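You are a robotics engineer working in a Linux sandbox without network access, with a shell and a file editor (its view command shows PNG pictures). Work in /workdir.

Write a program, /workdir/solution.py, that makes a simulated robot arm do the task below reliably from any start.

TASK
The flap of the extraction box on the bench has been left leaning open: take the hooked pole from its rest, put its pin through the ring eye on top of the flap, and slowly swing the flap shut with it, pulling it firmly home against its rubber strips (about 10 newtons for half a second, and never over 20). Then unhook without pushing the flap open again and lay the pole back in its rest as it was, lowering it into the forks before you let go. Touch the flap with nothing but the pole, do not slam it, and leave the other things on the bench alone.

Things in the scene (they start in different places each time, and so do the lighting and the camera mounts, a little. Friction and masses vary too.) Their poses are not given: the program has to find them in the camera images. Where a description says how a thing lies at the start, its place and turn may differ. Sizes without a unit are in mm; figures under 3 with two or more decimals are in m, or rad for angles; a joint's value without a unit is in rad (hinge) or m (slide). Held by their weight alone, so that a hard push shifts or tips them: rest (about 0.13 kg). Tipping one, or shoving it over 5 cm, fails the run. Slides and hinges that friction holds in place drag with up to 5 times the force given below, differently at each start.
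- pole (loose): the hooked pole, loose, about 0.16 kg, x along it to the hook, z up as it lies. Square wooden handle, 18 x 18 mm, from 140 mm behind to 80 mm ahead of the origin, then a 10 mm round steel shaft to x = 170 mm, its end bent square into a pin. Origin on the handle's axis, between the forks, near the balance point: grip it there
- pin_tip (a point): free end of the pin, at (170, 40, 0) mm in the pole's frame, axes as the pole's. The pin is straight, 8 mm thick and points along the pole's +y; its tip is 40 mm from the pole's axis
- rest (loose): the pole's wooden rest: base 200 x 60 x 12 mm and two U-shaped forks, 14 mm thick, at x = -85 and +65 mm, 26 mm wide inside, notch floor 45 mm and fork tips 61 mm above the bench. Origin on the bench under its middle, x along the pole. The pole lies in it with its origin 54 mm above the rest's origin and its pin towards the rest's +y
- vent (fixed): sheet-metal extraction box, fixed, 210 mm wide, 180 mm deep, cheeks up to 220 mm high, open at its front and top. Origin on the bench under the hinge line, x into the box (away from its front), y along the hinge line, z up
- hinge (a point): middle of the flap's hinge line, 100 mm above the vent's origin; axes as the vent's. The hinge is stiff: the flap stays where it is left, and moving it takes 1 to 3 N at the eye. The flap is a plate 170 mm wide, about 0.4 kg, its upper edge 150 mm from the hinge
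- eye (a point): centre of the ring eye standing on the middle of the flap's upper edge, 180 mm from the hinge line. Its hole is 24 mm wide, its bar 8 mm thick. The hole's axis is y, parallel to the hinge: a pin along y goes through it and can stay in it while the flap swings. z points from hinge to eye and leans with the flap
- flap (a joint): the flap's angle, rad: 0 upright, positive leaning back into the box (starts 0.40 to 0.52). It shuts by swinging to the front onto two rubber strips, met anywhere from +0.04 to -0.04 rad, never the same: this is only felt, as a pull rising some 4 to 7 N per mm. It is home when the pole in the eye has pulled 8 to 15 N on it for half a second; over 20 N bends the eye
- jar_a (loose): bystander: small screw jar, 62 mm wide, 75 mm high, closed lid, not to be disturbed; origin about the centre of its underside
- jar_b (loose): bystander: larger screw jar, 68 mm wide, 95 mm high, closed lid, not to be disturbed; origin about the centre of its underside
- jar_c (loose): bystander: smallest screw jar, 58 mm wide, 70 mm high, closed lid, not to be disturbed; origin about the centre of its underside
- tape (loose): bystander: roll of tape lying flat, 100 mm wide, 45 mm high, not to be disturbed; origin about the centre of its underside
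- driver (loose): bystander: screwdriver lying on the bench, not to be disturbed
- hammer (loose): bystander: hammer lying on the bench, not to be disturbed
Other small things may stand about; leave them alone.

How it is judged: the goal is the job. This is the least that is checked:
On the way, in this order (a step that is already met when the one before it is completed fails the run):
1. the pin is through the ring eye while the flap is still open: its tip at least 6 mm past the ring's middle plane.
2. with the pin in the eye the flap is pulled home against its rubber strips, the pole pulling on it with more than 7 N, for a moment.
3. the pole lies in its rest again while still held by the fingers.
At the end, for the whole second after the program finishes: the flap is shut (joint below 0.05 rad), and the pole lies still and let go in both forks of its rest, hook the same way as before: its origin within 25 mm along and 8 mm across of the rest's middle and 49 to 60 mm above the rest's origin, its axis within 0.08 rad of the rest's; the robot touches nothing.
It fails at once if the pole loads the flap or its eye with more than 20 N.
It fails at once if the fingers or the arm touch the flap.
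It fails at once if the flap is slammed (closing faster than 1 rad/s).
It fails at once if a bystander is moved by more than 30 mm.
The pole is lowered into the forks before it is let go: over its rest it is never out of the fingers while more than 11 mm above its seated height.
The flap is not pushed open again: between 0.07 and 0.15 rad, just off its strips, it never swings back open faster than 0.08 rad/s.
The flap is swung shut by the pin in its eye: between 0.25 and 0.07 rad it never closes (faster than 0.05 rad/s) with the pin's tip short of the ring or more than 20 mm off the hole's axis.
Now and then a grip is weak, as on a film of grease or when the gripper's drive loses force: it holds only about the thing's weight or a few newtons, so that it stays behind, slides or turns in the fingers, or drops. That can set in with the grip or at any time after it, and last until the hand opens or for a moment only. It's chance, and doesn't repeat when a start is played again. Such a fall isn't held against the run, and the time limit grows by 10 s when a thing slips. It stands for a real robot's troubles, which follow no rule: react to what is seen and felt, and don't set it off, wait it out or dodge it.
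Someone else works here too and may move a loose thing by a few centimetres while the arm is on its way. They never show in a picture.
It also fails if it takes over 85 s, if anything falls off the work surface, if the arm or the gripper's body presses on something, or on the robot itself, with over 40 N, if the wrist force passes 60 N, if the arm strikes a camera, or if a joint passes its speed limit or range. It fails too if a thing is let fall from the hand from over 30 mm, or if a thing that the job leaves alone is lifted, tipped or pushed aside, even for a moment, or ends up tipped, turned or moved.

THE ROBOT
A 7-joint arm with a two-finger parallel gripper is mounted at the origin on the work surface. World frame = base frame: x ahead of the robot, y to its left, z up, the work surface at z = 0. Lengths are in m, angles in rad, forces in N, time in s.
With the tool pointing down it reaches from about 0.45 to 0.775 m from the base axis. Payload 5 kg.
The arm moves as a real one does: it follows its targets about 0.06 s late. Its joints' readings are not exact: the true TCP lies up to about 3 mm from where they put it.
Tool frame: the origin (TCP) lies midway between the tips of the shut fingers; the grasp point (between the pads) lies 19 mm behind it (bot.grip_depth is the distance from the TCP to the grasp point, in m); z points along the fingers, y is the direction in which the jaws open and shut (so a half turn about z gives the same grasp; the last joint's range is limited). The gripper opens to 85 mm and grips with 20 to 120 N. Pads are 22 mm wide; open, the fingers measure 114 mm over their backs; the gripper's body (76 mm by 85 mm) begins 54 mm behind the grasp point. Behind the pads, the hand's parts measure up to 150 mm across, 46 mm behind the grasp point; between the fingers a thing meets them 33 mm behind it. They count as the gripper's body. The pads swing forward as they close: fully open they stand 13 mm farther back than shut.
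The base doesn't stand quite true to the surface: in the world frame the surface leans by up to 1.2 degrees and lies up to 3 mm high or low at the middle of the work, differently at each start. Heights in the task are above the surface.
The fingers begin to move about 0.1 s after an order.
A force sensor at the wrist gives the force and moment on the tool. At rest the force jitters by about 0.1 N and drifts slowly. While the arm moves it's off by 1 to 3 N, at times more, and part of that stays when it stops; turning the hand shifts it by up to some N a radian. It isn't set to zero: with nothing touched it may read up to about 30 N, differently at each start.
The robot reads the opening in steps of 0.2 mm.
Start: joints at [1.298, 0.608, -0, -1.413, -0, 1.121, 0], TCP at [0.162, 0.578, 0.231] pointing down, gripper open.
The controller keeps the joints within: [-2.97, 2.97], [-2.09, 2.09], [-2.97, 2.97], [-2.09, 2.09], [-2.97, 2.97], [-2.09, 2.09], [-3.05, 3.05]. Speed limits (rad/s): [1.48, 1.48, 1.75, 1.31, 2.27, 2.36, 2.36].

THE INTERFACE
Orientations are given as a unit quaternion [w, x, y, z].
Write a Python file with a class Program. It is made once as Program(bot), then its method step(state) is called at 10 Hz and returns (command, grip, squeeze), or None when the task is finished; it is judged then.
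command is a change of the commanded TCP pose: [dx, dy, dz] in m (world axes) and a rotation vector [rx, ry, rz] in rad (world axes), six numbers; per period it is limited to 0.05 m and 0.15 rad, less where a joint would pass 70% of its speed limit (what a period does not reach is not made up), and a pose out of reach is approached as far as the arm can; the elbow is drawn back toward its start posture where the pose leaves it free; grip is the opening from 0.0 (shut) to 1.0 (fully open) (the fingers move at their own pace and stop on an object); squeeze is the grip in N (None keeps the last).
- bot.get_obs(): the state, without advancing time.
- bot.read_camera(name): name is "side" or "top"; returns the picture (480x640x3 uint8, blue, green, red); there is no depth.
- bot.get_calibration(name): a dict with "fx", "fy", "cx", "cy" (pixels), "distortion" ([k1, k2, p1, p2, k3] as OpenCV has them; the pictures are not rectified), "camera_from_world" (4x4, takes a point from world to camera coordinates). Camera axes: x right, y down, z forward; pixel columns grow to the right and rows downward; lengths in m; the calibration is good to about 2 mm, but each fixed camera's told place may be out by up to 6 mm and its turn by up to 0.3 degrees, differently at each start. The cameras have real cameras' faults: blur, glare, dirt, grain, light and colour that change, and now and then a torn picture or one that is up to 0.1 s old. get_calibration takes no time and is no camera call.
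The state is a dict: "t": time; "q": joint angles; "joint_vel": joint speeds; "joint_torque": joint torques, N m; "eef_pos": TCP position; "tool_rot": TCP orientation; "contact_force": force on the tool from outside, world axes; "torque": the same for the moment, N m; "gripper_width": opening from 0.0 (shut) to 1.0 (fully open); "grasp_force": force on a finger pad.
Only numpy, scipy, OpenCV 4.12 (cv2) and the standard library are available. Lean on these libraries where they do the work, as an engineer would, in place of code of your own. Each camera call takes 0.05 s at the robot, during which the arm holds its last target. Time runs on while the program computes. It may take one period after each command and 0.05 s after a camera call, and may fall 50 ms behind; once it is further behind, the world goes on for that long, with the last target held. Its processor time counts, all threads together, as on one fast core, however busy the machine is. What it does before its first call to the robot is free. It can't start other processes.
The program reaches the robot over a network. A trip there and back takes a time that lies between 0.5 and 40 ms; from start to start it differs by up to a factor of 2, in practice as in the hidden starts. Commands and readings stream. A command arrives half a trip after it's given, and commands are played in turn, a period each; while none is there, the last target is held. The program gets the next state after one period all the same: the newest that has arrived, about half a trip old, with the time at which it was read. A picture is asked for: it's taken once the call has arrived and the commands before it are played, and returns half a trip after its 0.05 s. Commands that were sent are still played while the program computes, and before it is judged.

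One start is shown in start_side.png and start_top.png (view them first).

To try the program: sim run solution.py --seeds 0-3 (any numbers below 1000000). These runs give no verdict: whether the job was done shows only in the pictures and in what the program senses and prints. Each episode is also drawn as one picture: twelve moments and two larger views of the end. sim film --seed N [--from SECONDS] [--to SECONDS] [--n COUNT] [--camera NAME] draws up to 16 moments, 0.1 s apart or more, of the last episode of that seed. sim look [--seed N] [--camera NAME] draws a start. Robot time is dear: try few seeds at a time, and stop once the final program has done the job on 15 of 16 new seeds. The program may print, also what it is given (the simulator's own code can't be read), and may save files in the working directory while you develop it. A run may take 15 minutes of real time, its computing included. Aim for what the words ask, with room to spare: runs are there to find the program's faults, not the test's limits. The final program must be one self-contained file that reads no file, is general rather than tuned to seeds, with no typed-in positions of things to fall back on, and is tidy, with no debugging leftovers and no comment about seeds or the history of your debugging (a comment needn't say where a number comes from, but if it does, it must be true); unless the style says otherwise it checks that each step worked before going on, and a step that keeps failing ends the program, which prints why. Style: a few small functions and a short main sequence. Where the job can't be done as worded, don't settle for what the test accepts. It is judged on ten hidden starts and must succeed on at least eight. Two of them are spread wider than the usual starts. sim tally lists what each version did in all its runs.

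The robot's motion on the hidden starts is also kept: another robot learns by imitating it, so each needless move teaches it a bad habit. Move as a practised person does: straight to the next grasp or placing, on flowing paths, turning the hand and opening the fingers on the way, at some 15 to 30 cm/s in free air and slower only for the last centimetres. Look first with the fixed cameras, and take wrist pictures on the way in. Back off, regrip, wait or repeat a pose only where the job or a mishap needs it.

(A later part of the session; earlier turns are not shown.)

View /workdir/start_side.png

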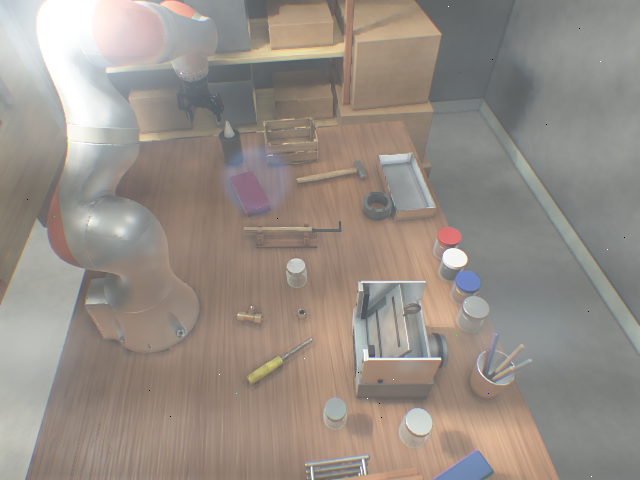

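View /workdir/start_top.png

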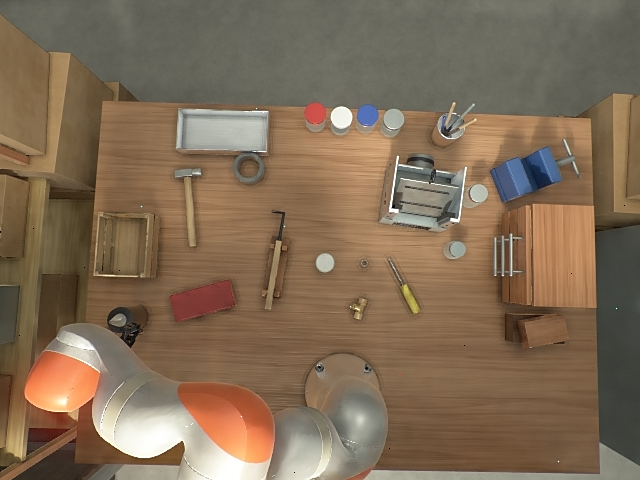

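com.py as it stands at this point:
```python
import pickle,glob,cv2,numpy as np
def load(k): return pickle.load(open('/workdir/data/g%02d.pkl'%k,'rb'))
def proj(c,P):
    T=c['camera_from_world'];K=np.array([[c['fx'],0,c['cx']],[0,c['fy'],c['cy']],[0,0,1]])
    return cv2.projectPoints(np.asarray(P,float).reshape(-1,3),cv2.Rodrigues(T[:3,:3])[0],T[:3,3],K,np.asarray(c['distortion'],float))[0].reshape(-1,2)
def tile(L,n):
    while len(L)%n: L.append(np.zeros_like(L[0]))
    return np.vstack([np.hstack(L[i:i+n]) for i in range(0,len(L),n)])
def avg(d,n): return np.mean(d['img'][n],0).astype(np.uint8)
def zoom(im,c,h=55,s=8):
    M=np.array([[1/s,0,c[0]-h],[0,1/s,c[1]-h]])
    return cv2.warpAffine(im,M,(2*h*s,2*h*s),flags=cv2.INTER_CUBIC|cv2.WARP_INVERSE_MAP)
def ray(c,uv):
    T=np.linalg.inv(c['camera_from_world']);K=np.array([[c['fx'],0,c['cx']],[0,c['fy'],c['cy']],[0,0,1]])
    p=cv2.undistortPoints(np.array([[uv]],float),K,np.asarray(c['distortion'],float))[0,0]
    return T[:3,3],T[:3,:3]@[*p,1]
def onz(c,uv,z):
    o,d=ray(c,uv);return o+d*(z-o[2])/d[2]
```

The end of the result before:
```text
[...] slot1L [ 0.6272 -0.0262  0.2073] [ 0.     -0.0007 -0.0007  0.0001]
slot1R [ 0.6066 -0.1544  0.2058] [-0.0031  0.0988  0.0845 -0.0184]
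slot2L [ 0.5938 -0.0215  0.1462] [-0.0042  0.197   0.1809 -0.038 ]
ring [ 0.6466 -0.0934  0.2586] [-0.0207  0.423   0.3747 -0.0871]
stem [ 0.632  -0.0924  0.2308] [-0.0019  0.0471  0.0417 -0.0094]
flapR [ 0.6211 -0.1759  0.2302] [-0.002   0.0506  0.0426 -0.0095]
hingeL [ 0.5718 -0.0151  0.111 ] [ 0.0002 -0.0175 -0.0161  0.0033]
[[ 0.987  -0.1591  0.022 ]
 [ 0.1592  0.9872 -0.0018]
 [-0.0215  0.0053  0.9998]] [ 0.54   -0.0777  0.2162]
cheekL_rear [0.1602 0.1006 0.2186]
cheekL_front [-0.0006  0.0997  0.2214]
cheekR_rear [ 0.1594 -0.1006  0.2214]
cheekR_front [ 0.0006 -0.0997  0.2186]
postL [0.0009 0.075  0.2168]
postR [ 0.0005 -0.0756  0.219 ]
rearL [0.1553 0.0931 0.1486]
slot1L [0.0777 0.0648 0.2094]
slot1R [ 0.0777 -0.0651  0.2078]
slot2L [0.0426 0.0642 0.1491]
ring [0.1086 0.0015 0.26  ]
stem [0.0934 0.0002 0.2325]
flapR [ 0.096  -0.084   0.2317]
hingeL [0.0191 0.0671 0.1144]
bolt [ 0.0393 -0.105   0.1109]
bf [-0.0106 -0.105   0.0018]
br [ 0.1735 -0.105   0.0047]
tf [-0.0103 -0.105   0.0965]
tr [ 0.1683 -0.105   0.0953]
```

```bash
cd /workdir; cat > vis.py <<'E'
import cv2
import numpy as np
from scipy.spatial.transform import Rotation

cv2.setNumThreads(1)

# ---------------------------------------------------------------- geometry

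def pose(pos=(0, 0, 0), turn=(0, 0, 0)):
    """4x4 pose from a position and a rotation vector."""
    T = np.eye(4)
    T[:3, :3] = cv2.Rodrigues(np.array(turn, float))[0]
    T[:3, 3] = pos
    return T


def apply(T, points):
    return np.asarray(points, float) @ T[:3, :3].T + T[:3, 3]


def bar(a, b, width, shade, step=0.009):
    """Samples along a light (shade +1) or dark (-1) line: point, direction, width, shade."""
    a, b = np.array(a, float), np.array(b, float)
    length = np.linalg.norm(b - a)
    n = max(1, round(length / step))
    return np.array([[*(a + (b - a) * (i + 0.5) / n), *(b - a) / length, width, shade] for i in range(n)])


def placed(T, bars):
    return np.hstack([apply(T, bars[:, :3]), bars[:, 3:6] @ T[:3, :3].T, bars[:, 6:]])


HINGE_Z, EYE_R, SEAT_Z = 0.100, 0.180, 0.054
BOX_BARS = np.vstack(
    [bar((-0.022, s * 0.100, 0.22), (0.128, s * 0.100, 0.22), 0.006, 1) for s in (-1, 1)]
    + [bar((-0.028, s * 0.077, 0.22), (-0.028, s * 0.095, 0.22), 0.008, 1, 0.005) for s in (-1, 1)]
    + [bar((0.128, -0.085, 0.149), (0.128, 0.085, 0.149), 0.006, 1, 0.014)])
SLOT_BARS = np.vstack([bar((-0.004, -0.06, z), (-0.004, 0.06, z), 0.005, -1) for z in (0.05, 0.12)])
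RING_BARS = np.array([[0.016 * np.sin(a), 0, EYE_R + 0.016 * np.cos(a), np.cos(a), 0, -np.sin(a), 0.008, -1]
                      for a in np.linspace(0, 2 * np.pi, 20, endpoint=False)])
POLE_BARS = np.vstack([
    bar((-0.135, 0, 0.004), (0.075, 0, 0.004), 0.019, 1),
    bar((0.086, 0, 0), (0.164, 0, 0), 0.010, -1, 0.007),
    bar((0.170, 0.008, 0), (0.170, 0.038, 0), 0.008, -1, 0.004)])

# ---------------------------------------------------------------- the estimate
CAMERA = {"top": slice(0, 6), "side": slice(6, 12)}
BENCH, VENT, FLAP, REST, LYING, HELD = (slice(12, 15), slice(15, 18), slice(18, 19), slice(19, 22),
                                        slice(22, 25), slice(25, 31))


def on_bench(x, place, height=0.0):
    lift, roll, pitch = x[BENCH]
    bench = pose((0.55, 0, lift), (roll, pitch, 0))
    return bench @ pose((place[0] - 0.55, place[1], height), (0, 0, place[2]))


def flap_pose(x, angle):
    return on_bench(x, x[VENT], HINGE_Z) @ pose(turn=(0, angle, 0))


def vent_model(x):
    return np.vstack([placed(on_bench(x, x[VENT]), BOX_BARS),
                      placed(flap_pose(x, x[FLAP][0]), np.vstack([SLOT_BARS, RING_BARS]))])


def lying_model(x):
    return placed(on_bench(x, x[LYING], SEAT_Z), POLE_BARS)


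class View:
    def __init__(self, name, picture, calibration):
        self.name, self.cal = name, calibration
        grey = picture.astype(np.float32).mean(2)
        self.image = np.log(grey + 25)

    def from_world(self, x):
        error = x[CAMERA[self.name]]
        return pose(error[:3], error[3:]) @ np.asarray(self.cal["camera_from_world"])

    def project(self, x, points):
        c = self.cal
        p = apply(self.from_world(x), points)
        u, v = p[..., 0] / p[..., 2], p[..., 1] / p[..., 2]
        k1, k2, _, _, k3 = c["distortion"]
        r2 = u * u + v * v
        gain = 1 + r2 * (k1 + r2 * (k2 + r2 * k3))
        return np.stack([c["fx"] * u * gain + c["cx"], c["fy"] * v * gain + c["cy"]], -1)

    def sample(self, pixels):
        return cv2.remap(self.image, pixels.astype(np.float32), None, cv2.INTER_CUBIC, borderMode=cv2.BORDER_REPLICATE)


def search(views, x, bars, centre, reach, yaws, slack, cell=0.004):
    """Best place (x, y, yaw) on the bench, and its score, for a model made of level bars."""
    pad = int(np.abs(bars[:, :2]).max() * 1.3 / cell) + 2
    nx, ny = (int(r / cell) for r in reach)
    gx, gy = np.meshgrid(np.arange(-nx - pad, nx + pad + 1) * cell, np.arange(-ny - pad, ny + pad + 1) * cell, indexing="ij")
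    kinds, kind_of = np.unique(np.column_stack([bars[:, 2], np.arctan2(bars[:, 4], bars[:, 3]), bars[:, 6:]]).round(3), axis=0, return_inverse=True)
    scores = np.zeros((len(yaws), 2 * nx + 1, 2 * ny + 1), np.float32)
    for view in views:
        plans = {}
        for z in set(kinds[:, 0]):
            grid = apply(on_bench(x, (*centre, 0), z), np.stack([gx, gy, 0 * gx], -1))
            plans[z] = cv2.GaussianBlur(view.sample(view.project(x, grid)), (0, 0), 0.6)
        for score, yaw in zip(scores, yaws):
            shifts = np.rint(apply(pose(turn=(0, 0, yaw)), bars[:, :3])[:, :2] / cell).astype(int) + pad
            total = np.zeros_like(score)
            for k, (z, heading, width, shade) in enumerate(kinds):
                plan = plans[z]
                across = np.array([np.cos(yaw + heading), -np.sin(yaw + heading)]) * (width / 2 + 0.005) / cell
                sides = [shade * (plan - cv2.warpAffine(plan, np.column_stack([np.eye(2), s * across]), plan.shape[::-1], borderMode=cv2.BORDER_REPLICATE)) for s in (-1, 1)]
                ridge = np.clip(np.minimum(*sides) / 0.12, 0, 1)
                for i, j in shifts[kind_of == k]:
                    total += ridge[i:i + 2 * nx + 1, j:j + 2 * ny + 1]
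            score += cv2.dilate(total, np.ones((slack, slack))) + 0.2 * total
    k, i, j = np.unravel_index(scores.argmax(), scores.shape)
    return np.array([centre[0] + (i - nx) * cell, centre[1] + (j - ny) * cell, yaws[k]]), scores.max() / 1.2 / len(bars) / len(views)


def behind_cheeks(x, eye, points):
    to_vent = np.linalg.inv(on_bench(x, x[VENT]))
    eye, p = apply(to_vent, eye), apply(to_vent, points)
    hidden = np.zeros(len(p), bool)
    for y in (-0.1, 0.1):
        share = (y - p[:, 1]) / (eye[1] - p[:, 1] + 1e-9)
        hit = p + share[:, None] * (eye - p)
        hidden |= (share > 0.008) & (hit[:, 0] > -0.04) & (hit[:, 0] < 0.14) & (hit[:, 2] < 0.228)
    return hidden


def behind_balls(balls, eye, points):
    rays = eye - points
    rays /= np.linalg.norm(rays, axis=1)[:, None]
    to_ball = balls[None, :, :3] - points[:, None]
    along = np.maximum(np.einsum("pbk,pk->pb", to_ball, rays), 0)
    return (np.linalg.norm(to_ball - along[..., None] * rays[:, None], axis=2) < balls[:, 3]).any(1)


OFFSETS = np.arange(-10, 10.01, 0.25)


class Scene:
    def __init__(self):
        self.x = np.zeros(31)
        self.P = np.eye(31) * 1e-8
        self.random = np.random.default_rng(0)
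        for block in CAMERA.values():
            self.reset(block, 0, [0.003] * 3 + [0.0025] * 3)
        self.reset(BENCH, 0, [0.0025, 0.01, 0.01])
        self.reset(FLAP, 0.46, [0.04])

    def reset(self, block, value, spread):
        self.x[block] = value
        self.P[block, :] = self.P[:, block] = 0
        self.P[block, block] = np.diag(np.square(spread))

    def probe(self, views, model, x, balls):
        """For each visible sample: line contrast at each offset across it, and the offset's Jacobian."""
        bars = model(x)
        nudged = x + 1e-5 * np.eye(len(x))
        moved = [model(n)[:, :3] if i >= BENCH.start else bars[:, :3] for i, n in enumerate(nudged)]
        contrast, jacobian, index = [], [], []
        self.dbg = []
        for view in views:
            eye = np.linalg.inv(view.from_world(x))[:3, 3]
            uv = view.project(x, bars[:, :3])
            along = view.project(x, bars[:, :3] + 0.001 * bars[:, 3:6]) - uv
            scale = view.cal["fx"] / apply(view.from_world(x), bars[:, :3])[:, 2]
            length = np.linalg.norm(along, axis=1)
            seen = (length > 0.0005 * scale) & ~behind_cheeks(x, eye, bars[:, :3]) & ~behind_balls(balls, eye, bars[:, :3])
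            if not seen.any():
                continue
            uv, along = uv[seen], along[seen] / length[seen, None]
            across = along[:, ::-1] * (1, -1)
            half = bars[seen, 6:7] * scale[seen, None] / 2

            def grey(shift):
                line = uv[:, None] + (OFFSETS + shift)[..., None] * across[:, None]
                return sum(view.sample(line + t * along[:, None]) for t in (-0.8, 0, 0.8)) / 3

            inner, outer = np.maximum(half - 1.0, 0.2), half + 1.1
            left, right = (bars[seen, 7:8] * (grey(s * inner) - grey(s * outer)) for s in (-1, 1))
            contrast.append(np.sqrt(np.maximum(left, 0) * np.maximum(right, 0)))
            jacobian.append(np.array([((view.project(n, m[seen]) - uv) * across).sum(1) for n, m in zip(nudged, moved)]).T / 1e-5)
            index.append(np.flatnonzero(seen))
            self.dbg.append((view.name, uv, across, np.flatnonzero(seen)))
        return np.vstack(contrast), np.vstack(jacobian), np.concatenate(index)

    def guess(self, contrast, J):
        """Cross-entropy search of the prior for the state change that lays the most samples on lines."""
        support = np.tanh(contrast / 0.15)
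        values, vectors = np.linalg.eigh(self.P)
        root = vectors * np.sqrt(np.maximum(values, 0))
        root = root @ np.linalg.svd(J @ root, full_matrices=False)[2][:8].T
        mean, cov = np.zeros(root.shape[1]), np.eye(root.shape[1])
        for _ in range(5):
            draws = self.random.multivariate_normal(mean, cov, 800)
            cells = np.clip(np.rint((draws @ (J @ root).T - OFFSETS[0]) / 0.25), 0, len(OFFSETS) - 1).astype(int)
            score = support[np.arange(len(J)), cells].sum(1) - 0.3 * (draws ** 2).sum(1)
            best = draws[np.argsort(score)[-40:]]
            mean, cov = best.mean(0), 0.9 * np.cov(best.T) + 0.1 * cov
        return root @ mean

    def fit(self, views, model, balls, need=0.0):
        """Iterated Kalman update from the model's lines; kept if at least the share `need` of them is found."""
        contrast, J, _ = self.probe(views, model, self.x, balls)
        start = self.guess(contrast, J)
        contrast, J, index = self.probe(views, model, self.x + start, balls)
        change, prior = start, np.linalg.inv(self.P)
        for gate in (2.0, 1.5, 1.2, 1.0, 1.0):
            expected = J @ (change - start)
            near = np.where(np.abs(OFFSETS - expected[:, None]) <= gate + 0.5, contrast, 0)
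            peak = near.max(1)
            crest = np.maximum(near - 0.6 * peak[:, None], 0)
            found = crest @ OFFSETS / (crest.sum(1) + 1e-9)
            weight = np.clip(peak / 0.1 - 0.3, 0, 1) * np.maximum(1 - ((found - expected) / (gate + 0.3)) ** 2, 0) ** 2
            gain = J.T * weight / 0.8 ** 2
            P = np.linalg.inv(prior + gain @ J)
            change = P @ gain @ (found + J @ start)
        self.res = (found - J @ (change - start), weight, index, found)
        if weight.mean() >= need:
            self.x, self.P = self.x + change, P
        return weight.mean()
E
cat > t1.py <<'E'
import os;os.environ['OPENBLAS_NUM_THREADS']='1'
from vis import *
from com import *
import time,sys
np.set_printoptions(precision=4,suppress=True,linewidth=200)
def draw(S,v,im,model,h=55,s=4):
    uv=v.project(S.x,model(S.x)[:,:3]);c=(uv.min(0)+uv.max(0))/2
    z=zoom(im,c,h,s)
    for p in (uv-c+h)*s: cv2.circle(z,tuple(np.rint(p).astype(int)),1,(0,0,255),-1)
    return z
NB=np.array([[0,0,-1,.01]])
if __name__=='__main__':
  A=[];B=[];RES={}
  for k in range(20):
    d=load(k);V=[View(n,d['img'][n][0],d['cal'][n]) for n in('top','side')];S=Scene()
    t=time.time()
    coarse=np.vstack([BOX_BARS,placed(pose((0,0,.1),(0,.46,0)),SLOT_BARS)])
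    p,sc=search(V,S.x,coarse,(.62,-.05),(.18,.36),np.arange(-.7,.71,.05),3)
    t1=time.time()
    S.reset(VENT,p,[.006,.006,.03]);q=S.fit(V,vent_model,NB);t2=time.time()
    r,w,ix,_=S.res;n0=len(S.dbg[0][1])
    for j in range(len(r)): RES.setdefault((j>=n0,ix[j]),[]).append((r[j],w[j]))
    p2,sc2=search(V,S.x,placed(pose((0,0,.054)),POLE_BARS),(.48,.25),(.18,.2),np.arange(-.7,.71,.035),3);t3=time.time()
    S.reset(LYING,p2,[.006,.006,.03]);q2=S.fit(V,lying_model,NB);t4=time.time()
    print(k,'%.2f %.2f'%(sc,q),S.x[15:19],p-S.x[VENT],'| %.2f %.2f'%(sc2,q2),S.x[LYING],S.x[BENCH],np.diff([t,t1,t2,t3,t4]).round(2))
    for v in V:
        A.append(draw(S,v,d['img'][v.name][0],vent_model,55,3));B.append(draw(S,v,d['img'][v.name][0],lying_model,55,3))
  cv2.imwrite('a.png',tile(A[:24],6));cv2.imwrite('b.png',tile(B[:24],6))
  for c in(0,1):
    print(c,[(int(i),round(float(np.average(np.array(v)[:,0],weights=np.array(v)[:,1]+1e-9)),2),round(float(np.array(v)[:,1].mean()),1)) for (cc,i),v in sorted(RES.items()) if cc==c and i%2==0])
E
python3 t1.py
```

View /workdir/a.png

View /workdir/b.png

```text
0 0.78 0.79 [ 0.5201 -0.0395 -0.2435  0.4222] [-0.0001 -0.0025 -0.0065] | 0.91 0.78 [0.4303 0.3204 0.2631] [-0.0006  0.0125  0.0107] [0.46 0.04 0.29 0.02]
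1 0.58 0.81 [ 0.6077 -0.0555  0.2265  0.4231] [0.0003 0.0015 0.0235] | 0.95 0.90 [ 0.4179  0.1997 -0.0215] [-0.0024  0.0049  0.0289] [0.47 0.04 0.27 0.02]
2 0.66 0.75 [ 0.5073 -0.0629 -0.2036  0.3817] [-0.0033 -0.0031  0.0036] | 0.97 0.83 [0.4728 0.2192 0.0204] [-0.0006  0.0161  0.0061] [0.45 0.04 0.29 0.02]
3 0.81 0.77 [ 0.5896 -0.0629  0.0431  0.433 ] [-0.0016  0.0009  0.0069] | 0.91 0.86 [0.4808 0.201  0.0338] [ 0.0004 -0.0013  0.0006] [0.47 0.04 0.29 0.02]
4 0.78 0.78 [ 0.5951 -0.156  -0.2107  0.4557] [ 0.0009 -0.002   0.0107] | 0.95 0.84 [0.4533 0.2449 0.0373] [-0.0013  0.0058  0.0197] [0.46 0.04 0.29 0.02]
5 0.56 0.72 [ 0.6126  0.0398 -0.1081  0.372 ] [-0.0006 -0.0018  0.0081] | 0.83 0.89 [0.4473 0.209  0.0307] [-0.0007  0.0158  0.0091] [0.48 0.04 0.29 0.02]
6 0.81 0.84 [ 0.5593 -0.0369 -0.0602  0.4393] [ 0.0007 -0.0011  0.0102] | 0.78 0.92 [ 0.5358  0.1396 -0.1963] [-0.0004  0.0059  0.0169] [0.46 0.04 0.28 0.02]
7 0.74 0.81 [ 0.5755 -0.1017 -0.1359  0.4428] [ 0.0005 -0.0003 -0.0141] | 1.00 0.94 [ 0.5008  0.1658 -0.0596] [0.0004 0.0148 0.0079] [0.31 0.03 0.2  0.02]
8 0.66 0.87 [ 0.5568 -0.0189  0.1419  0.3698] [-0.0048 -0.0031  0.0081] | 0.74 0.93 [ 0.4984  0.2085 -0.0967] [-0.0002 -0.0049  0.016 ] [0.36 0.03 0.21 0.02]
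9 0.60 0.79 [ 0.5469 -0.0432  0.1412  0.3583] [ 0.0011 -0.0028  0.0088] | 0.88 0.80 [ 0.3887  0.2526 -0.1996] [-0.0014 -0.0017  0.0248] [0.37 0.03 0.2  0.02]
10 0.71 0.78 [ 0.5894 -0.2055 -0.1722  0.4104] [-0.0014 -0.0005 -0.0278] | 0.88 0.84 [0.3943 0.2535 0.1107] [-0.0009  0.0132  0.0197] [0.34 0.03 0.21 0.02]
11 0.75 0.80 [ 0.5002 -0.1897 -0.2354  0.4661] [-0.0002 -0.0003 -0.0146] | 0.91 0.89 [0.4114 0.1539 0.1714] [-0.0005  0.0005  0.0026] [0.33 0.03 0.25 0.02]
12 0.88 0.86 [ 0.5682 -0.0841 -0.1604  0.4562] [-0.0002  0.0021  0.0104] | 0.89 0.86 [ 0.3759  0.2679 -0.1277] [ 0.0013 -0.006  -0.0019] [0.46 0.04 0.23 0.02]
13 0.65 0.78 [ 0.5483 -0.0057 -0.1197  0.4587] [-0.0003 -0.0043  0.0197] | 0.92 0.79 [ 0.4232  0.2742 -0.1645] [-0.0013  0.0135  0.0177] [0.41 0.04 0.34 0.03]
14 0.68 0.84 [ 0.5171 -0.1641  0.183   0.4045] [-0.0011 -0.0019  0.017 ] | 0.93 0.90 [0.3842 0.2253 0.1634] [ 0.0001 -0.0091  0.0035] [0.54 0.04 0.33 0.03]
15 0.72 0.85 [ 0.6132 -0.0528 -0.2291  0.4047] [-0.0012 -0.0012 -0.0209] | 0.86 0.74 [0.4166 0.1917 0.1113] [-0.0009  0.0077  0.0127] [0.43 0.04 0.28 0.02]
16 0.60 0.87 [ 0.4996  0.013  -0.075   0.3559] [-0.0036  0.001  -0.025 ] | 0.71 0.93 [ 0.5001  0.2203 -0.1103] [ 0.0003 -0.0054  0.0132] [0.35 0.03 0.21 0.01]
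17 0.74 0.75 [ 0.5422 -0.1704 -0.065   0.4387] [-0.0022 -0.0036  0.015 ] | 0.98 0.89 [ 0.4657  0.2705 -0.1567] [-0.0006  0.017   0.0102] [0.33 0.03 0.2  0.02]
18 0.66 0.78 [ 0.5935  0.0059 -0.2109  0.413 ] [-0.0015  0.0001  0.0109] | 0.95 0.88 [0.3998 0.2354 0.2958] [ 0.0003  0.0074 -0.0043] [0.33 0.03 0.2  0.02]
19 0.65 0.84 [ 0.5216 -0.1159 -0.2161  0.3865] [-0.0056 -0.0021  0.0161] | 0.98 0.91 [0.4821 0.2048 0.0408] [-0.0008  0.0104  0.0018] [0.43 0.04 0.29 0.02]
0 [(0, 0.09, 1.0), (2, 0.08, 1.0), (4, 0.08, 1.0), (6, 0.04, 1.0), (8, 0.03, 1.0), (10, -0.0, 1.0), (12, -0.0, 1.0), (14, -0.01, 0.9), (16, -0.12, 1.0), (18, -0.06, 1.0), (20, -0.05, 1.0), (22, -0.06, 1.0), (24, -0.03, 1.0), (26, -0.06, 1.0), (28, -0.06, 1.0), (30, -0.07, 1.0), (32, -0.08, 0.9), (34, 0.2, 0.9), (36, 0.03, 1.0), (38, -0.29, 0.9), (40, -0.26, 0.9), (42, -0.1, 0.9), (44, -0.21, 0.9), (46, -0.3, 0.8), (48, -0.11, 1.0), (50, -0.22, 0.8), (52, -0.23, 0.8), (54, 0.44, 0.6), (56, 0.52, 0.6), (58, 0.51, 0.6), (60, 0.49, 0.6), (62, 0.4, 0.6), (64, 0.42, 0.7), (66, 0.51, 0.7), (68, -0.06, 0.9), (70, -0.11, 0.9), (72, 0.09, 0.9), (74, -0.04, 0.9), (76, -0.02, 0.9), (78, -0.04, 0.9), (80, 0.29, 0.6), (86, 0.06, 0.8), (88, -0.52, 0.4), (90, 0.07, 0.7), (96, 0.22, 0.5), (98, 0.23, 0.2)]
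1 [(0, 0.07, 1.0), (2, 0.02, 1.0), (4, 0.06, 1.0), (6, 0.05, 1.0), (8, 0.11, 1.0), (10, 0.13, 1.0), (12, 0.19, 0.9), (14, 0.13, 0.9), (16, 0.13, 0.9), (18, -0.02, 1.0), (20, 0.01, 1.0), (22, -0.02, 1.0), (24, 0.02, 1.0), (26, 0.15, 0.9), (28, 0.13, 1.0), (30, 0.16, 0.9), (32, 0.24, 0.9), (34, 0.16, 0.9), (36, 0.27, 0.8), (38, -0.22, 0.9), (40, -0.2, 0.9), (44, -0.11, 0.7), (46, -0.17, 0.9), (48, -0.11, 0.9), (50, -0.04, 0.9), (52, -0.07, 0.7), (54, 0.46, 0.5), (56, 0.42, 0.4), (58, 0.36, 0.6), (60, 0.43, 0.5), (62, 0.41, 0.5), (64, 0.42, 0.4), (66, 0.43, 0.5), (68, -0.13, 0.8), (70, -0.14, 0.7), (72, 0.03, 0.8), (74, 0.0, 0.7), (76, 0.04, 0.7), (78, 0.01, 0.7), (80, -0.65, 0.4), (82, -0.57, 0.5), (84, -0.15, 0.8), (86, 0.14, 0.9), (88, 0.39, 0.5), (90, 0.42, 0.6), (92, 0.06, 0.9), (94, -0.27, 0.8), (96, -0.55, 0.4), (98, -0.47, 0.4)]
```

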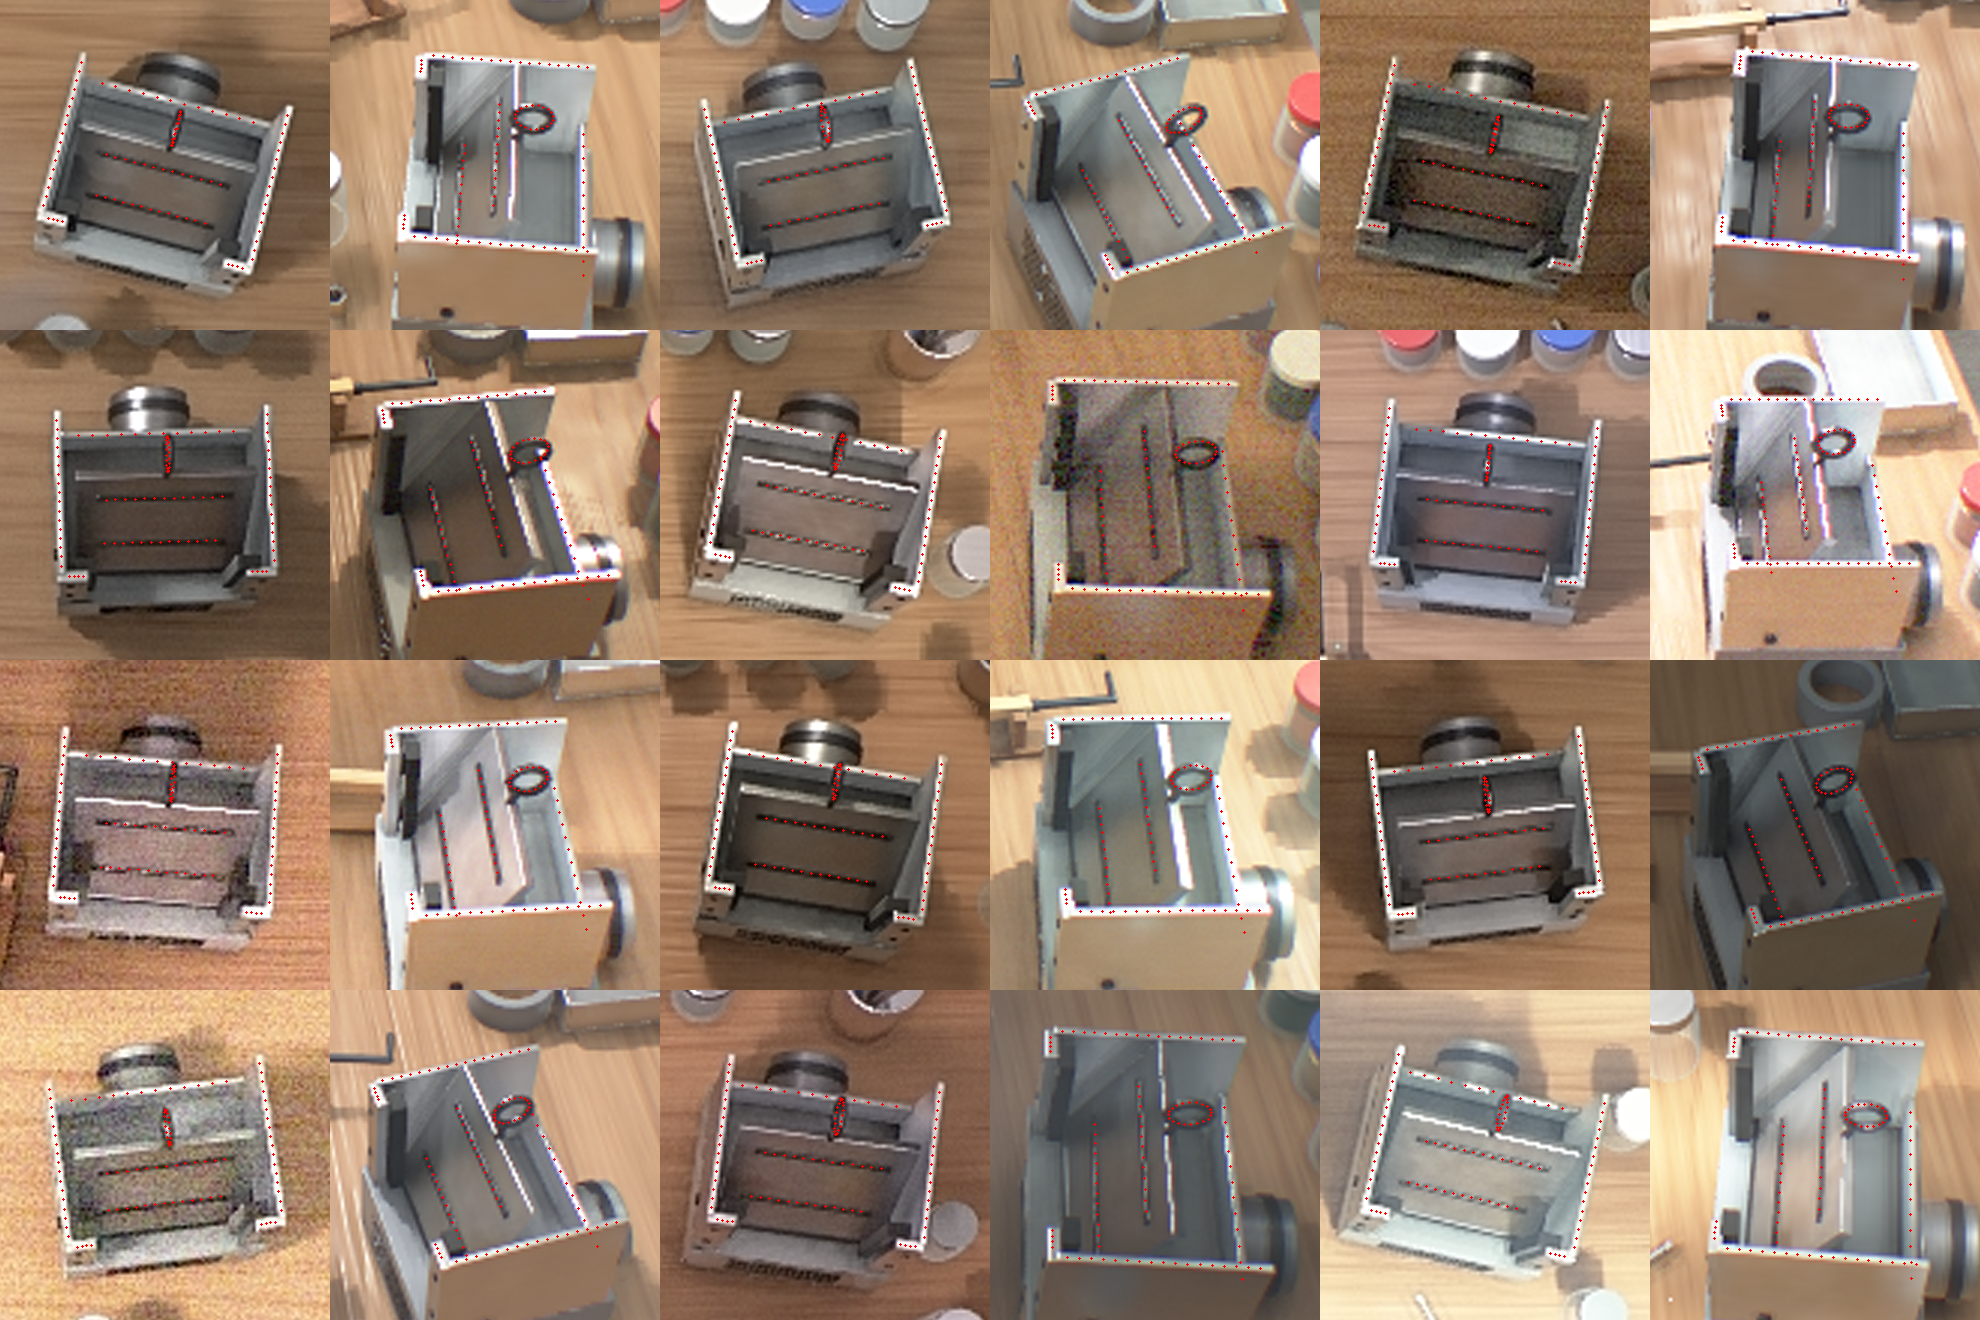

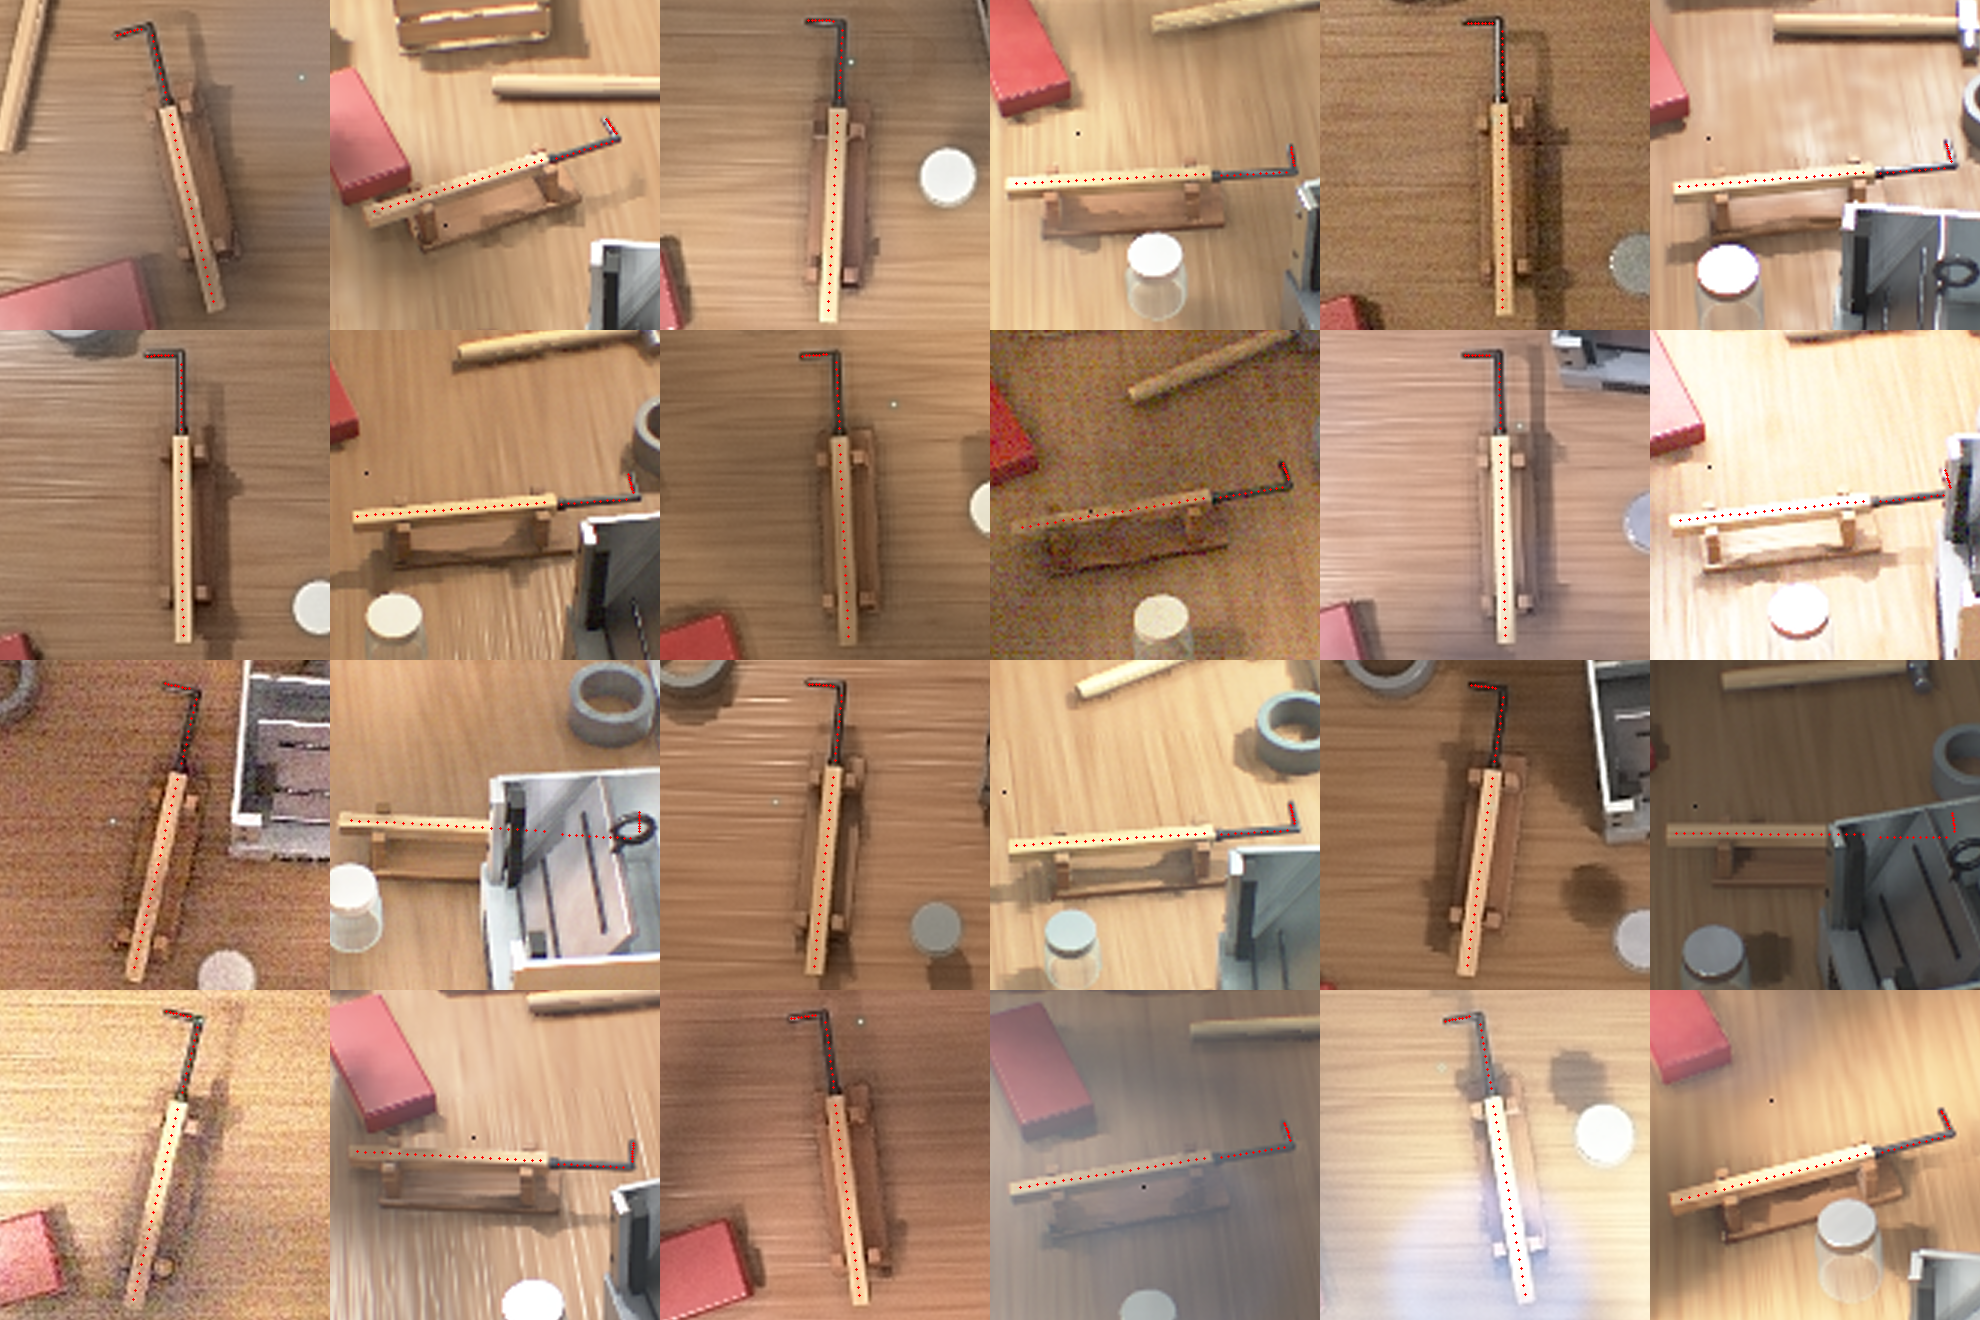

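```bash
cd /workdir; cat > t2.py <<'E'
from t1 import *
def model(x):
    cy,px,rx,rz,n,z1,z2,hz=x[31:39]
    B=np.vstack([bar((-0.014, s*cy, 0.22), (0.134, s*cy, 0.22), 0.006, 1) for s in (-1, 1)]
    + [bar((px, s * 0.077, 0.22), (px, s * 0.095, 0.22), 0.008, 1, 0.005) for s in (-1, 1)]
    + [bar((rx, -0.06, rz), (rx, 0.085, rz), 0.006, 1, 0.014)])
    SL=np.vstack([bar((n, -0.06, z), (n, 0.06, z), 0.005, -1) for z in (z1, z2)])
    return np.vstack([placed(on_bench(x, x[VENT]), B),placed(flap_pose(x, x[FLAP][0]), np.vstack([SL, RING_BARS]))])
dim=np.array([.1,-.022,.134,.149,-.006,.05,.12,0]);C=np.eye(8)*.003**2
init={}
for it in range(3):
  th=[];C=np.eye(8)*.004**2;be=[]
  for k in range(20):
    d=load(k);V=[View(n,avg(d,n),d['cal'][n]) for n in('top','side')];S=Scene()
    if k not in init:
        init[k]=search(V,S.x,np.vstack([BOX_BARS,placed(pose((0,0,.1),(0,.46,0)),SLOT_BARS)]),(.62,-.05),(.18,.36),np.arange(-.7,.71,.05),3)[0]-[.006,0,0]
    S.reset(VENT,init[k],[.008,.008,.03])
    S.x=np.r_[S.x,dim];P=np.zeros((39,39));P[:31,:31]=S.P;P[31:,31:]=C;S.P=P
    q=S.fit(V,model,NB);dim=S.x[31:];C=S.P[31:,31:];th.append(S.x[18]);init[k]=S.x[VENT];be.append(np.r_[q,S.x[:15]])
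  print(dim,np.sqrt(np.diag(C)),np.sort(th),np.mean(be,0),np.std(be,0),sep='\n')
E
python3 t2.py
```

```text
[ 0.0999 -0.0203  0.1351  0.1462 -0.0023  0.0511  0.1207  0.    ]
[0.0001 0.0005 0.0007 0.0021 0.0008 0.0012 0.0011 0.004 ]
[0.4049 0.4122 0.4151 0.4195 0.4334 0.4349 0.4519 0.4521 0.4573 0.4583 0.4647 0.4801 0.4882 0.4905 0.4914 0.4965 0.5028 0.506  0.5085 0.518 ]
[ 0.8757 -0.0004 -0.      0.0002  0.0001 -0.0003  0.0002  0.0003  0.0003 -0.     -0.0001  0.0001 -0.0001 -0.0003  0.0028 -0.0008]
[0.0391 0.0011 0.0012 0.0008 0.001  0.0009 0.0003 0.0012 0.0013 0.0008 0.0011 0.0011 0.0004 0.0007 0.0067 0.0081]
[ 0.0999 -0.0201  0.1354  0.1458 -0.0003  0.049   0.1188  0.    ]
[0.0001 0.0005 0.0007 0.0021 0.0008 0.0012 0.0011 0.004 ]
[0.4016 0.411  0.4161 0.4187 0.431  0.4363 0.451  0.4517 0.4561 0.4595 0.4704 0.4825 0.4895 0.4909 0.4943 0.4978 0.5032 0.5067 0.51   0.5156]
[ 0.8763 -0.0004  0.0003  0.0002 -0.     -0.0003  0.0002  0.0002  0.0003 -0.0002 -0.0001 -0.0001 -0.     -0.0002  0.0029 -0.0002]
[0.0429 0.0011 0.0012 0.0009 0.001  0.0008 0.0003 0.0011 0.0013 0.0008 0.001  0.001  0.0004 0.0007 0.0067 0.0081]
[ 0.0999 -0.0201  0.1356  0.1453  0.0001  0.0484  0.1182  0.    ]
[0.0001 0.0005 0.0007 0.0021 0.0008 0.0012 0.0011 0.004 ]
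[0.401  0.4106 0.4157 0.4184 0.4306 0.4354 0.4508 0.4515 0.4559 0.4596 0.4712 0.4824 0.4895 0.4906 0.4939 0.4979 0.5033 0.5061 0.5103 0.5151]
[ 0.8757 -0.0004  0.0002  0.0001 -0.     -0.0003  0.0002  0.0003  0.0003 -0.0002 -0.0001 -0.0001  0.     -0.0002  0.0029 -0.0001]
[0.0441 0.0011 0.0012 0.0009 0.001  0.0008 0.0003 0.0011 0.0013 0.0008 0.001  0.001  0.0004 0.0007 0.0069 0.008 ]
```

```bash
cd /workdir; python3 - <<'E'
s=open('vis.py').read()
a=s.index('BOX_BARS =');b=s.index('RING_BARS =')
s=s[:a]+'''BOX_BARS = np.vstack(
    [bar((-0.014, s * 0.100, 0.22), (0.134, s * 0.100, 0.22), 0.006, 1) for s in (-1, 1)]
    + [bar((-0.020, s * 0.077, 0.22), (-0.020, s * 0.095, 0.22), 0.008, 1, 0.005) for s in (-1, 1)]
    + [bar((0.135, -0.05, 0.147), (0.135, 0.085, 0.147), 0.006, 1, 0.014)])
SLOT_BARS = np.vstack([bar((-0.002, y, z), (-0.002, 0.06, z), 0.005, -1) for y, z in ((-0.03, 0.051), (-0.06, 0.1205))])
'''+s[b:]
open('vis.py','w').write(s)
open('v0.py','w').write(s+'''

GRIP = pose((0, 0, -0.0187), (np.pi, 0, 0))
NB=np.array([[0,0,-1,.01]])
def turn_between(A,B): return Rotation.from_matrix(B[:3,:3]@A[:3,:3].T).as_rotvec()
def leaned(T,pivot):
    for lean in np.arange(0,.6,.01):
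        L=pivot@pose(turn=(0,lean,0))@np.linalg.inv(pivot)@T
        if np.linalg.norm(apply(L,(0,0,-0.28))-(0,0,.36))>.44: break
    return L
class Program:
    def __init__(s,bot):
        s.bot=bot;s.S=Scene();s.job=s.main();s.grip=1.;s.v=np.zeros(3);s.squeeze=80
        s.cal={n:bot.get_calibration(n) for n in CAMERA}
    def step(s,st):
        s.st=st;s.tool=pose(st['eef_pos'],Rotation.from_quat(st['tool_rot'],scalar_first=True).as_rotvec())
        if not hasattr(s,'cmd'): s.cmd=s.tool
        T=next(s.job,None)
        if T is None: return None
        c=np.r_[T[:3,3]-s.cmd[:3,3],turn_between(s.cmd,T)];s.cmd=T;s.v=c[:3]*10
        return c,s.grip,s.squeeze
    def glide(s,goal,speed,blend=0,acc=.6):
        while True:
            gap=goal[:3,3]-s.cmd[:3,3];d=np.linalg.norm(gap);turn=turn_between(s.cmd,goal)
            if d<max(blend,2e-4) and (blend or np.linalg.norm(turn)<2e-3): return
            want=gap/max(d,1e-9)*min(speed,np.sqrt(acc*1.2*(d+blend)),d*(10 if blend else 7 if d>.001 else 10))
            dv=want-s.v;v=s.v+dv*min(1,acc*.1/max(np.linalg.norm(dv),1e-9))
            turn=turn*min(1,1.5*np.linalg.norm(v)*.1/max(d-blend,1e-9) if d>1e-3 else 1,.1/max(np.linalg.norm(turn),1e-9))
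            T=pose(turn=turn)@s.cmd;T[:3,3]=s.cmd[:3,3]+v*.1
            yield T
    def wait(s,n):
        for _ in range(n): yield s.cmd
    def look(s): return [View(n,s.bot.read_camera(n),s.cal[n]) for n in CAMERA]
    def balls(s):
        q=s.st['q'];el=np.array([.42*np.sin(q[1])*np.cos(q[0]),.42*np.sin(q[1])*np.sin(q[0]),.36+.42*np.cos(q[1])])
        w=apply(s.tool,(0,0,-.28))
        return np.array([[*apply(s.tool,(0,0,-z)),r] for z,r in((.015,.025),(.05,.045),(.1,.055),(.16,.055),(.22,.065))]+[[*(w+(el-w)*u),.08] for u in np.linspace(0,1,7)])
    def main(s):
        S=s.S;V=s.look()
        p,sc=search(V,S.x,np.vstack([BOX_BARS,placed(pose((0,0,.1),(0,.46,0)),SLOT_BARS)]),(.58,-.05),(.18,.3),np.arange(-.6,.61,.05),3)
        S.reset(VENT,p,[.006,.006,.03]);print(S.fit(V,vent_model,NB))
        p,sc=search(V,S.x,placed(pose((0,0,.054)),POLE_BARS),(.48,.25),(.18,.2),np.arange(-.7,.71,.035),3)
        S.reset(LYING,p,[.006,.006,.03]);print(S.fit(V,lying_model,NB),S.x[LYING])
        up=lambda T,h:pose((0,0,h))@T
        gr=lambda:on_bench(S.x,S.x[LYING],SEAT_Z)@np.linalg.inv(GRIP)
        s.grip=.55
        yield from s.glide(up(gr(),.14),.28,.07)
        yield from s.glide(up(gr(),.05),.2)
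        V=s.look()
        p,sc=search(V,S.x,placed(pose((0,0,.054)),POLE_BARS),S.x[LYING][:2],(.06,.06),S.x[21+3]+np.arange(-.35,.36,.035),3)
        S.reset(LYING,p,[.006,.006,.03]);print(sc,S.fit(V,lying_model,s.balls()),S.x[LYING])
        G=gr()
        yield from s.glide(G,.1)
        s.grip=0
        yield from s.wait(8)
        held=lambda x,T:T@GRIP@pose(x[HELD][:3],x[HELD][3:])
        S.reset(HELD,0,[.005,.0015,.005,.015,.015,.006])
        print(S.fit(s.look(),lambda x:placed(held(x,s.tool),POLE_BARS),s.balls()),S.x[HELD])
        def pin_at(ang,y):
            P=flap_pose(S.x,ang)@pose((0,y,EYE_R),(0,-ang,0))
            return leaned(P@pose((-.17,-.04,0))@np.linalg.inv(held(S.x,np.eye(4))),P)
        th=S.x[FLAP][0]
        pre=pin_at(th,-.018)
        T=G.copy();T[2,3]=pre[2,3]+.04
        yield from s.glide(up(G,.03),.1,.015)
        yield from s.glide(T,.25,.05)
        yield from s.glide(up(pre,.05),.25,.025)
        yield from s.glide(pre,.15)
        yield from s.wait(2)
        S.P[HELD,HELD]+=np.diag([.001,.001,.001,.003,.01,.002])**2
        print(S.fit(s.look(),lambda x:np.vstack([placed(held(x,s.tool),POLE_BARS),vent_model(x)]),s.balls()),S.x[HELD],S.x[15:19])
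        th=S.x[FLAP][0];print('corr',pin_at(th,-.018)[:3,3]-pre[:3,3])
        f0=s.st['contact_force']
        yield from s.glide(pin_at(th,-.01),.04,.003)
        for T in s.glide(pin_at(th,.018),.03):
            if np.linalg.norm(s.st['contact_force']-f0)>6: print('blocked');return
            yield T
        yield from s.wait(2)
        s.look()
        f0=s.st['contact_force'];ex=on_bench(S.x,S.x[VENT])[:3,0]
        a=th
        while a>.04:
            a-=min(.025,.006+(th-a)*.4,.003+(a-.04)*.3)
            if np.linalg.norm(s.st['contact_force']-f0)>14: print('heavy');return
            yield pin_at(a,.018)
        n=0
        while n<8 and a>-.15:
            F=(s.st['contact_force']-f0)@ex
            a-=np.clip((11-F)*.05e-3,-.0005,.0005)/EYE_R;n=n+1 if F>9.5 else 0
            yield pin_at(a,.018)
        print('home',a,s.st['t'])
        a+=.008/EYE_R
        yield from s.glide(pin_at(a,.018),.02)
        yield from s.wait(3)
        yield from s.glide(pin_at(a,-.02),.05)
        s.look()
        yield from s.glide(up(s.cmd,.05),.15,.015)
        T=G.copy();T[2,3]=s.cmd[2,3]+.01
        yield from s.glide(T,.25,.04)
        yield from s.glide(up(G,.035),.25)
        s.look()
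        yield from s.glide(G,.03)
        yield from s.wait(3)
        s.grip=.55
        yield from s.wait(5)
        yield from s.glide(up(G,.09),.2)
        s.look()
''')
E
cat > wrap.txt <<'E'

import pickle as _pk, time as _tm, os as _os
_P=Program
class _Bot:
    def __init__(s,b,L): s.b=b;s.L=L;s.grip_depth=b.grip_depth
    def get_obs(s): return s.b.get_obs()
    def get_calibration(s,n):
        s.L['cal'][n]=s.b.get_calibration(n);return s.L['cal'][n]
    def read_camera(s,n):
        im=s.b.read_camera(n);s.L['pics'].append((len(s.L['steps']),n,im));return im
class Program:
    def __init__(s,bot):
        s.L={'cal':{},'pics':[],'steps':[]};s.p=_P(_Bot(bot,s.L));s.name='/workdir/logs/%s.pkl'%_os.urandom(3).hex();print('LOG',s.name);s.f=open(s.name,'wb');s.np=0
    def step(s,st):
        r=s.p.step(st);s.L['steps'].append(0)
        _pk.dump((st,r,s.L['pics'][s.np:],s.L['cal'] if len(s.L['steps'])==1 else None),s.f);s.f.flush();s.np=len(s.L['pics'])
        return r
E
mkdir -p logs; cat > go.sh <<'E'
#!/bin/bash
cat $1 wrap.txt > dev.py
sim run dev.py --seeds $2 $3 | tee out.txt
python3 - <<'P'
import re,os
for s,f in re.findall(r'seed (\d+):.*?LOG (\S+)',open('out.txt').read(),re.S):
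    if os.path.exists(f): os.rename(f,'logs/s%s.pkl'%s)
P
E
chmod +x go.sh; cat >> com.py <<'E'
def log(s):
    f=open('/workdir/logs/s%s.pkl'%s,'rb');R=[]
    try:
        while 1:R.append(pickle.load(f))
    except Exception: pass
    return R
E
./go.sh v0.py 0-1 --film
```

```text
seed 0: ran (27.27 s, 0.26 s of it while the program computed)
  peaks (forces smoothed over 0.04 s; joint_speed as a share of its limit): {'wrist_N': 14.4, 'joint_speed': 0.38}
  printed:
    LOG /workdir/logs/2da4d0.pkl
    0.8337620244080336
    0.7776311202684111 [0.4300727  0.32021479 0.26143833]
    0.58005685 0.699009155834502 [0.42954754 0.32135315 0.24993702]
    0.7777329686356078 [-0.00080212  0.00016526  0.00041272 -0.00145278  0.01262131 -0.00164566]
    0.7687169643929039 [ 0.00334015  0.00049743  0.00263061 -0.00324339  0.00884102 -0.00124355] [ 0.51641345 -0.03702141 -0.24496361  0.47056378]
    corr [-0.00348784  0.00292898 -0.00235008]
    home -0.017088056895603387 17.0
seed 1: ran (28.22 s, 0.36 s of it while the program computed)
  peaks (forces smoothed over 0.04 s; joint_speed as a share of its limit): {'wrist_N': 20.56, 'joint_speed': 0.42}
  printed:
    LOG /workdir/logs/b06528.pkl
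    0.9051506628857239
    0.8858388277801131 [ 0.41789829  0.19935979 -0.02456395]
    0.68870604 0.8536440898735405 [ 0.41829495  0.19977157 -0.03081472]
    0.909699470327975 [ 0.0002167   0.00084003  0.00060063 -0.00083501  0.0122144  -0.00011046]
    0.8086429490292576 [ 0.00262524  0.00048312  0.00058635 -0.00033156  0.00905866 -0.00157981] [ 0.60261124 -0.06115251  0.22419171  0.47651682]
    corr [-0.00246657 -0.00092152  0.0003658 ]
    home -0.026817047849132292 18.2333
seed 0 drawn, picture: /workdir/pics/film_22_0.png
seed 1 drawn, picture: /workdir/pics/film_22_1.png
2 run
```

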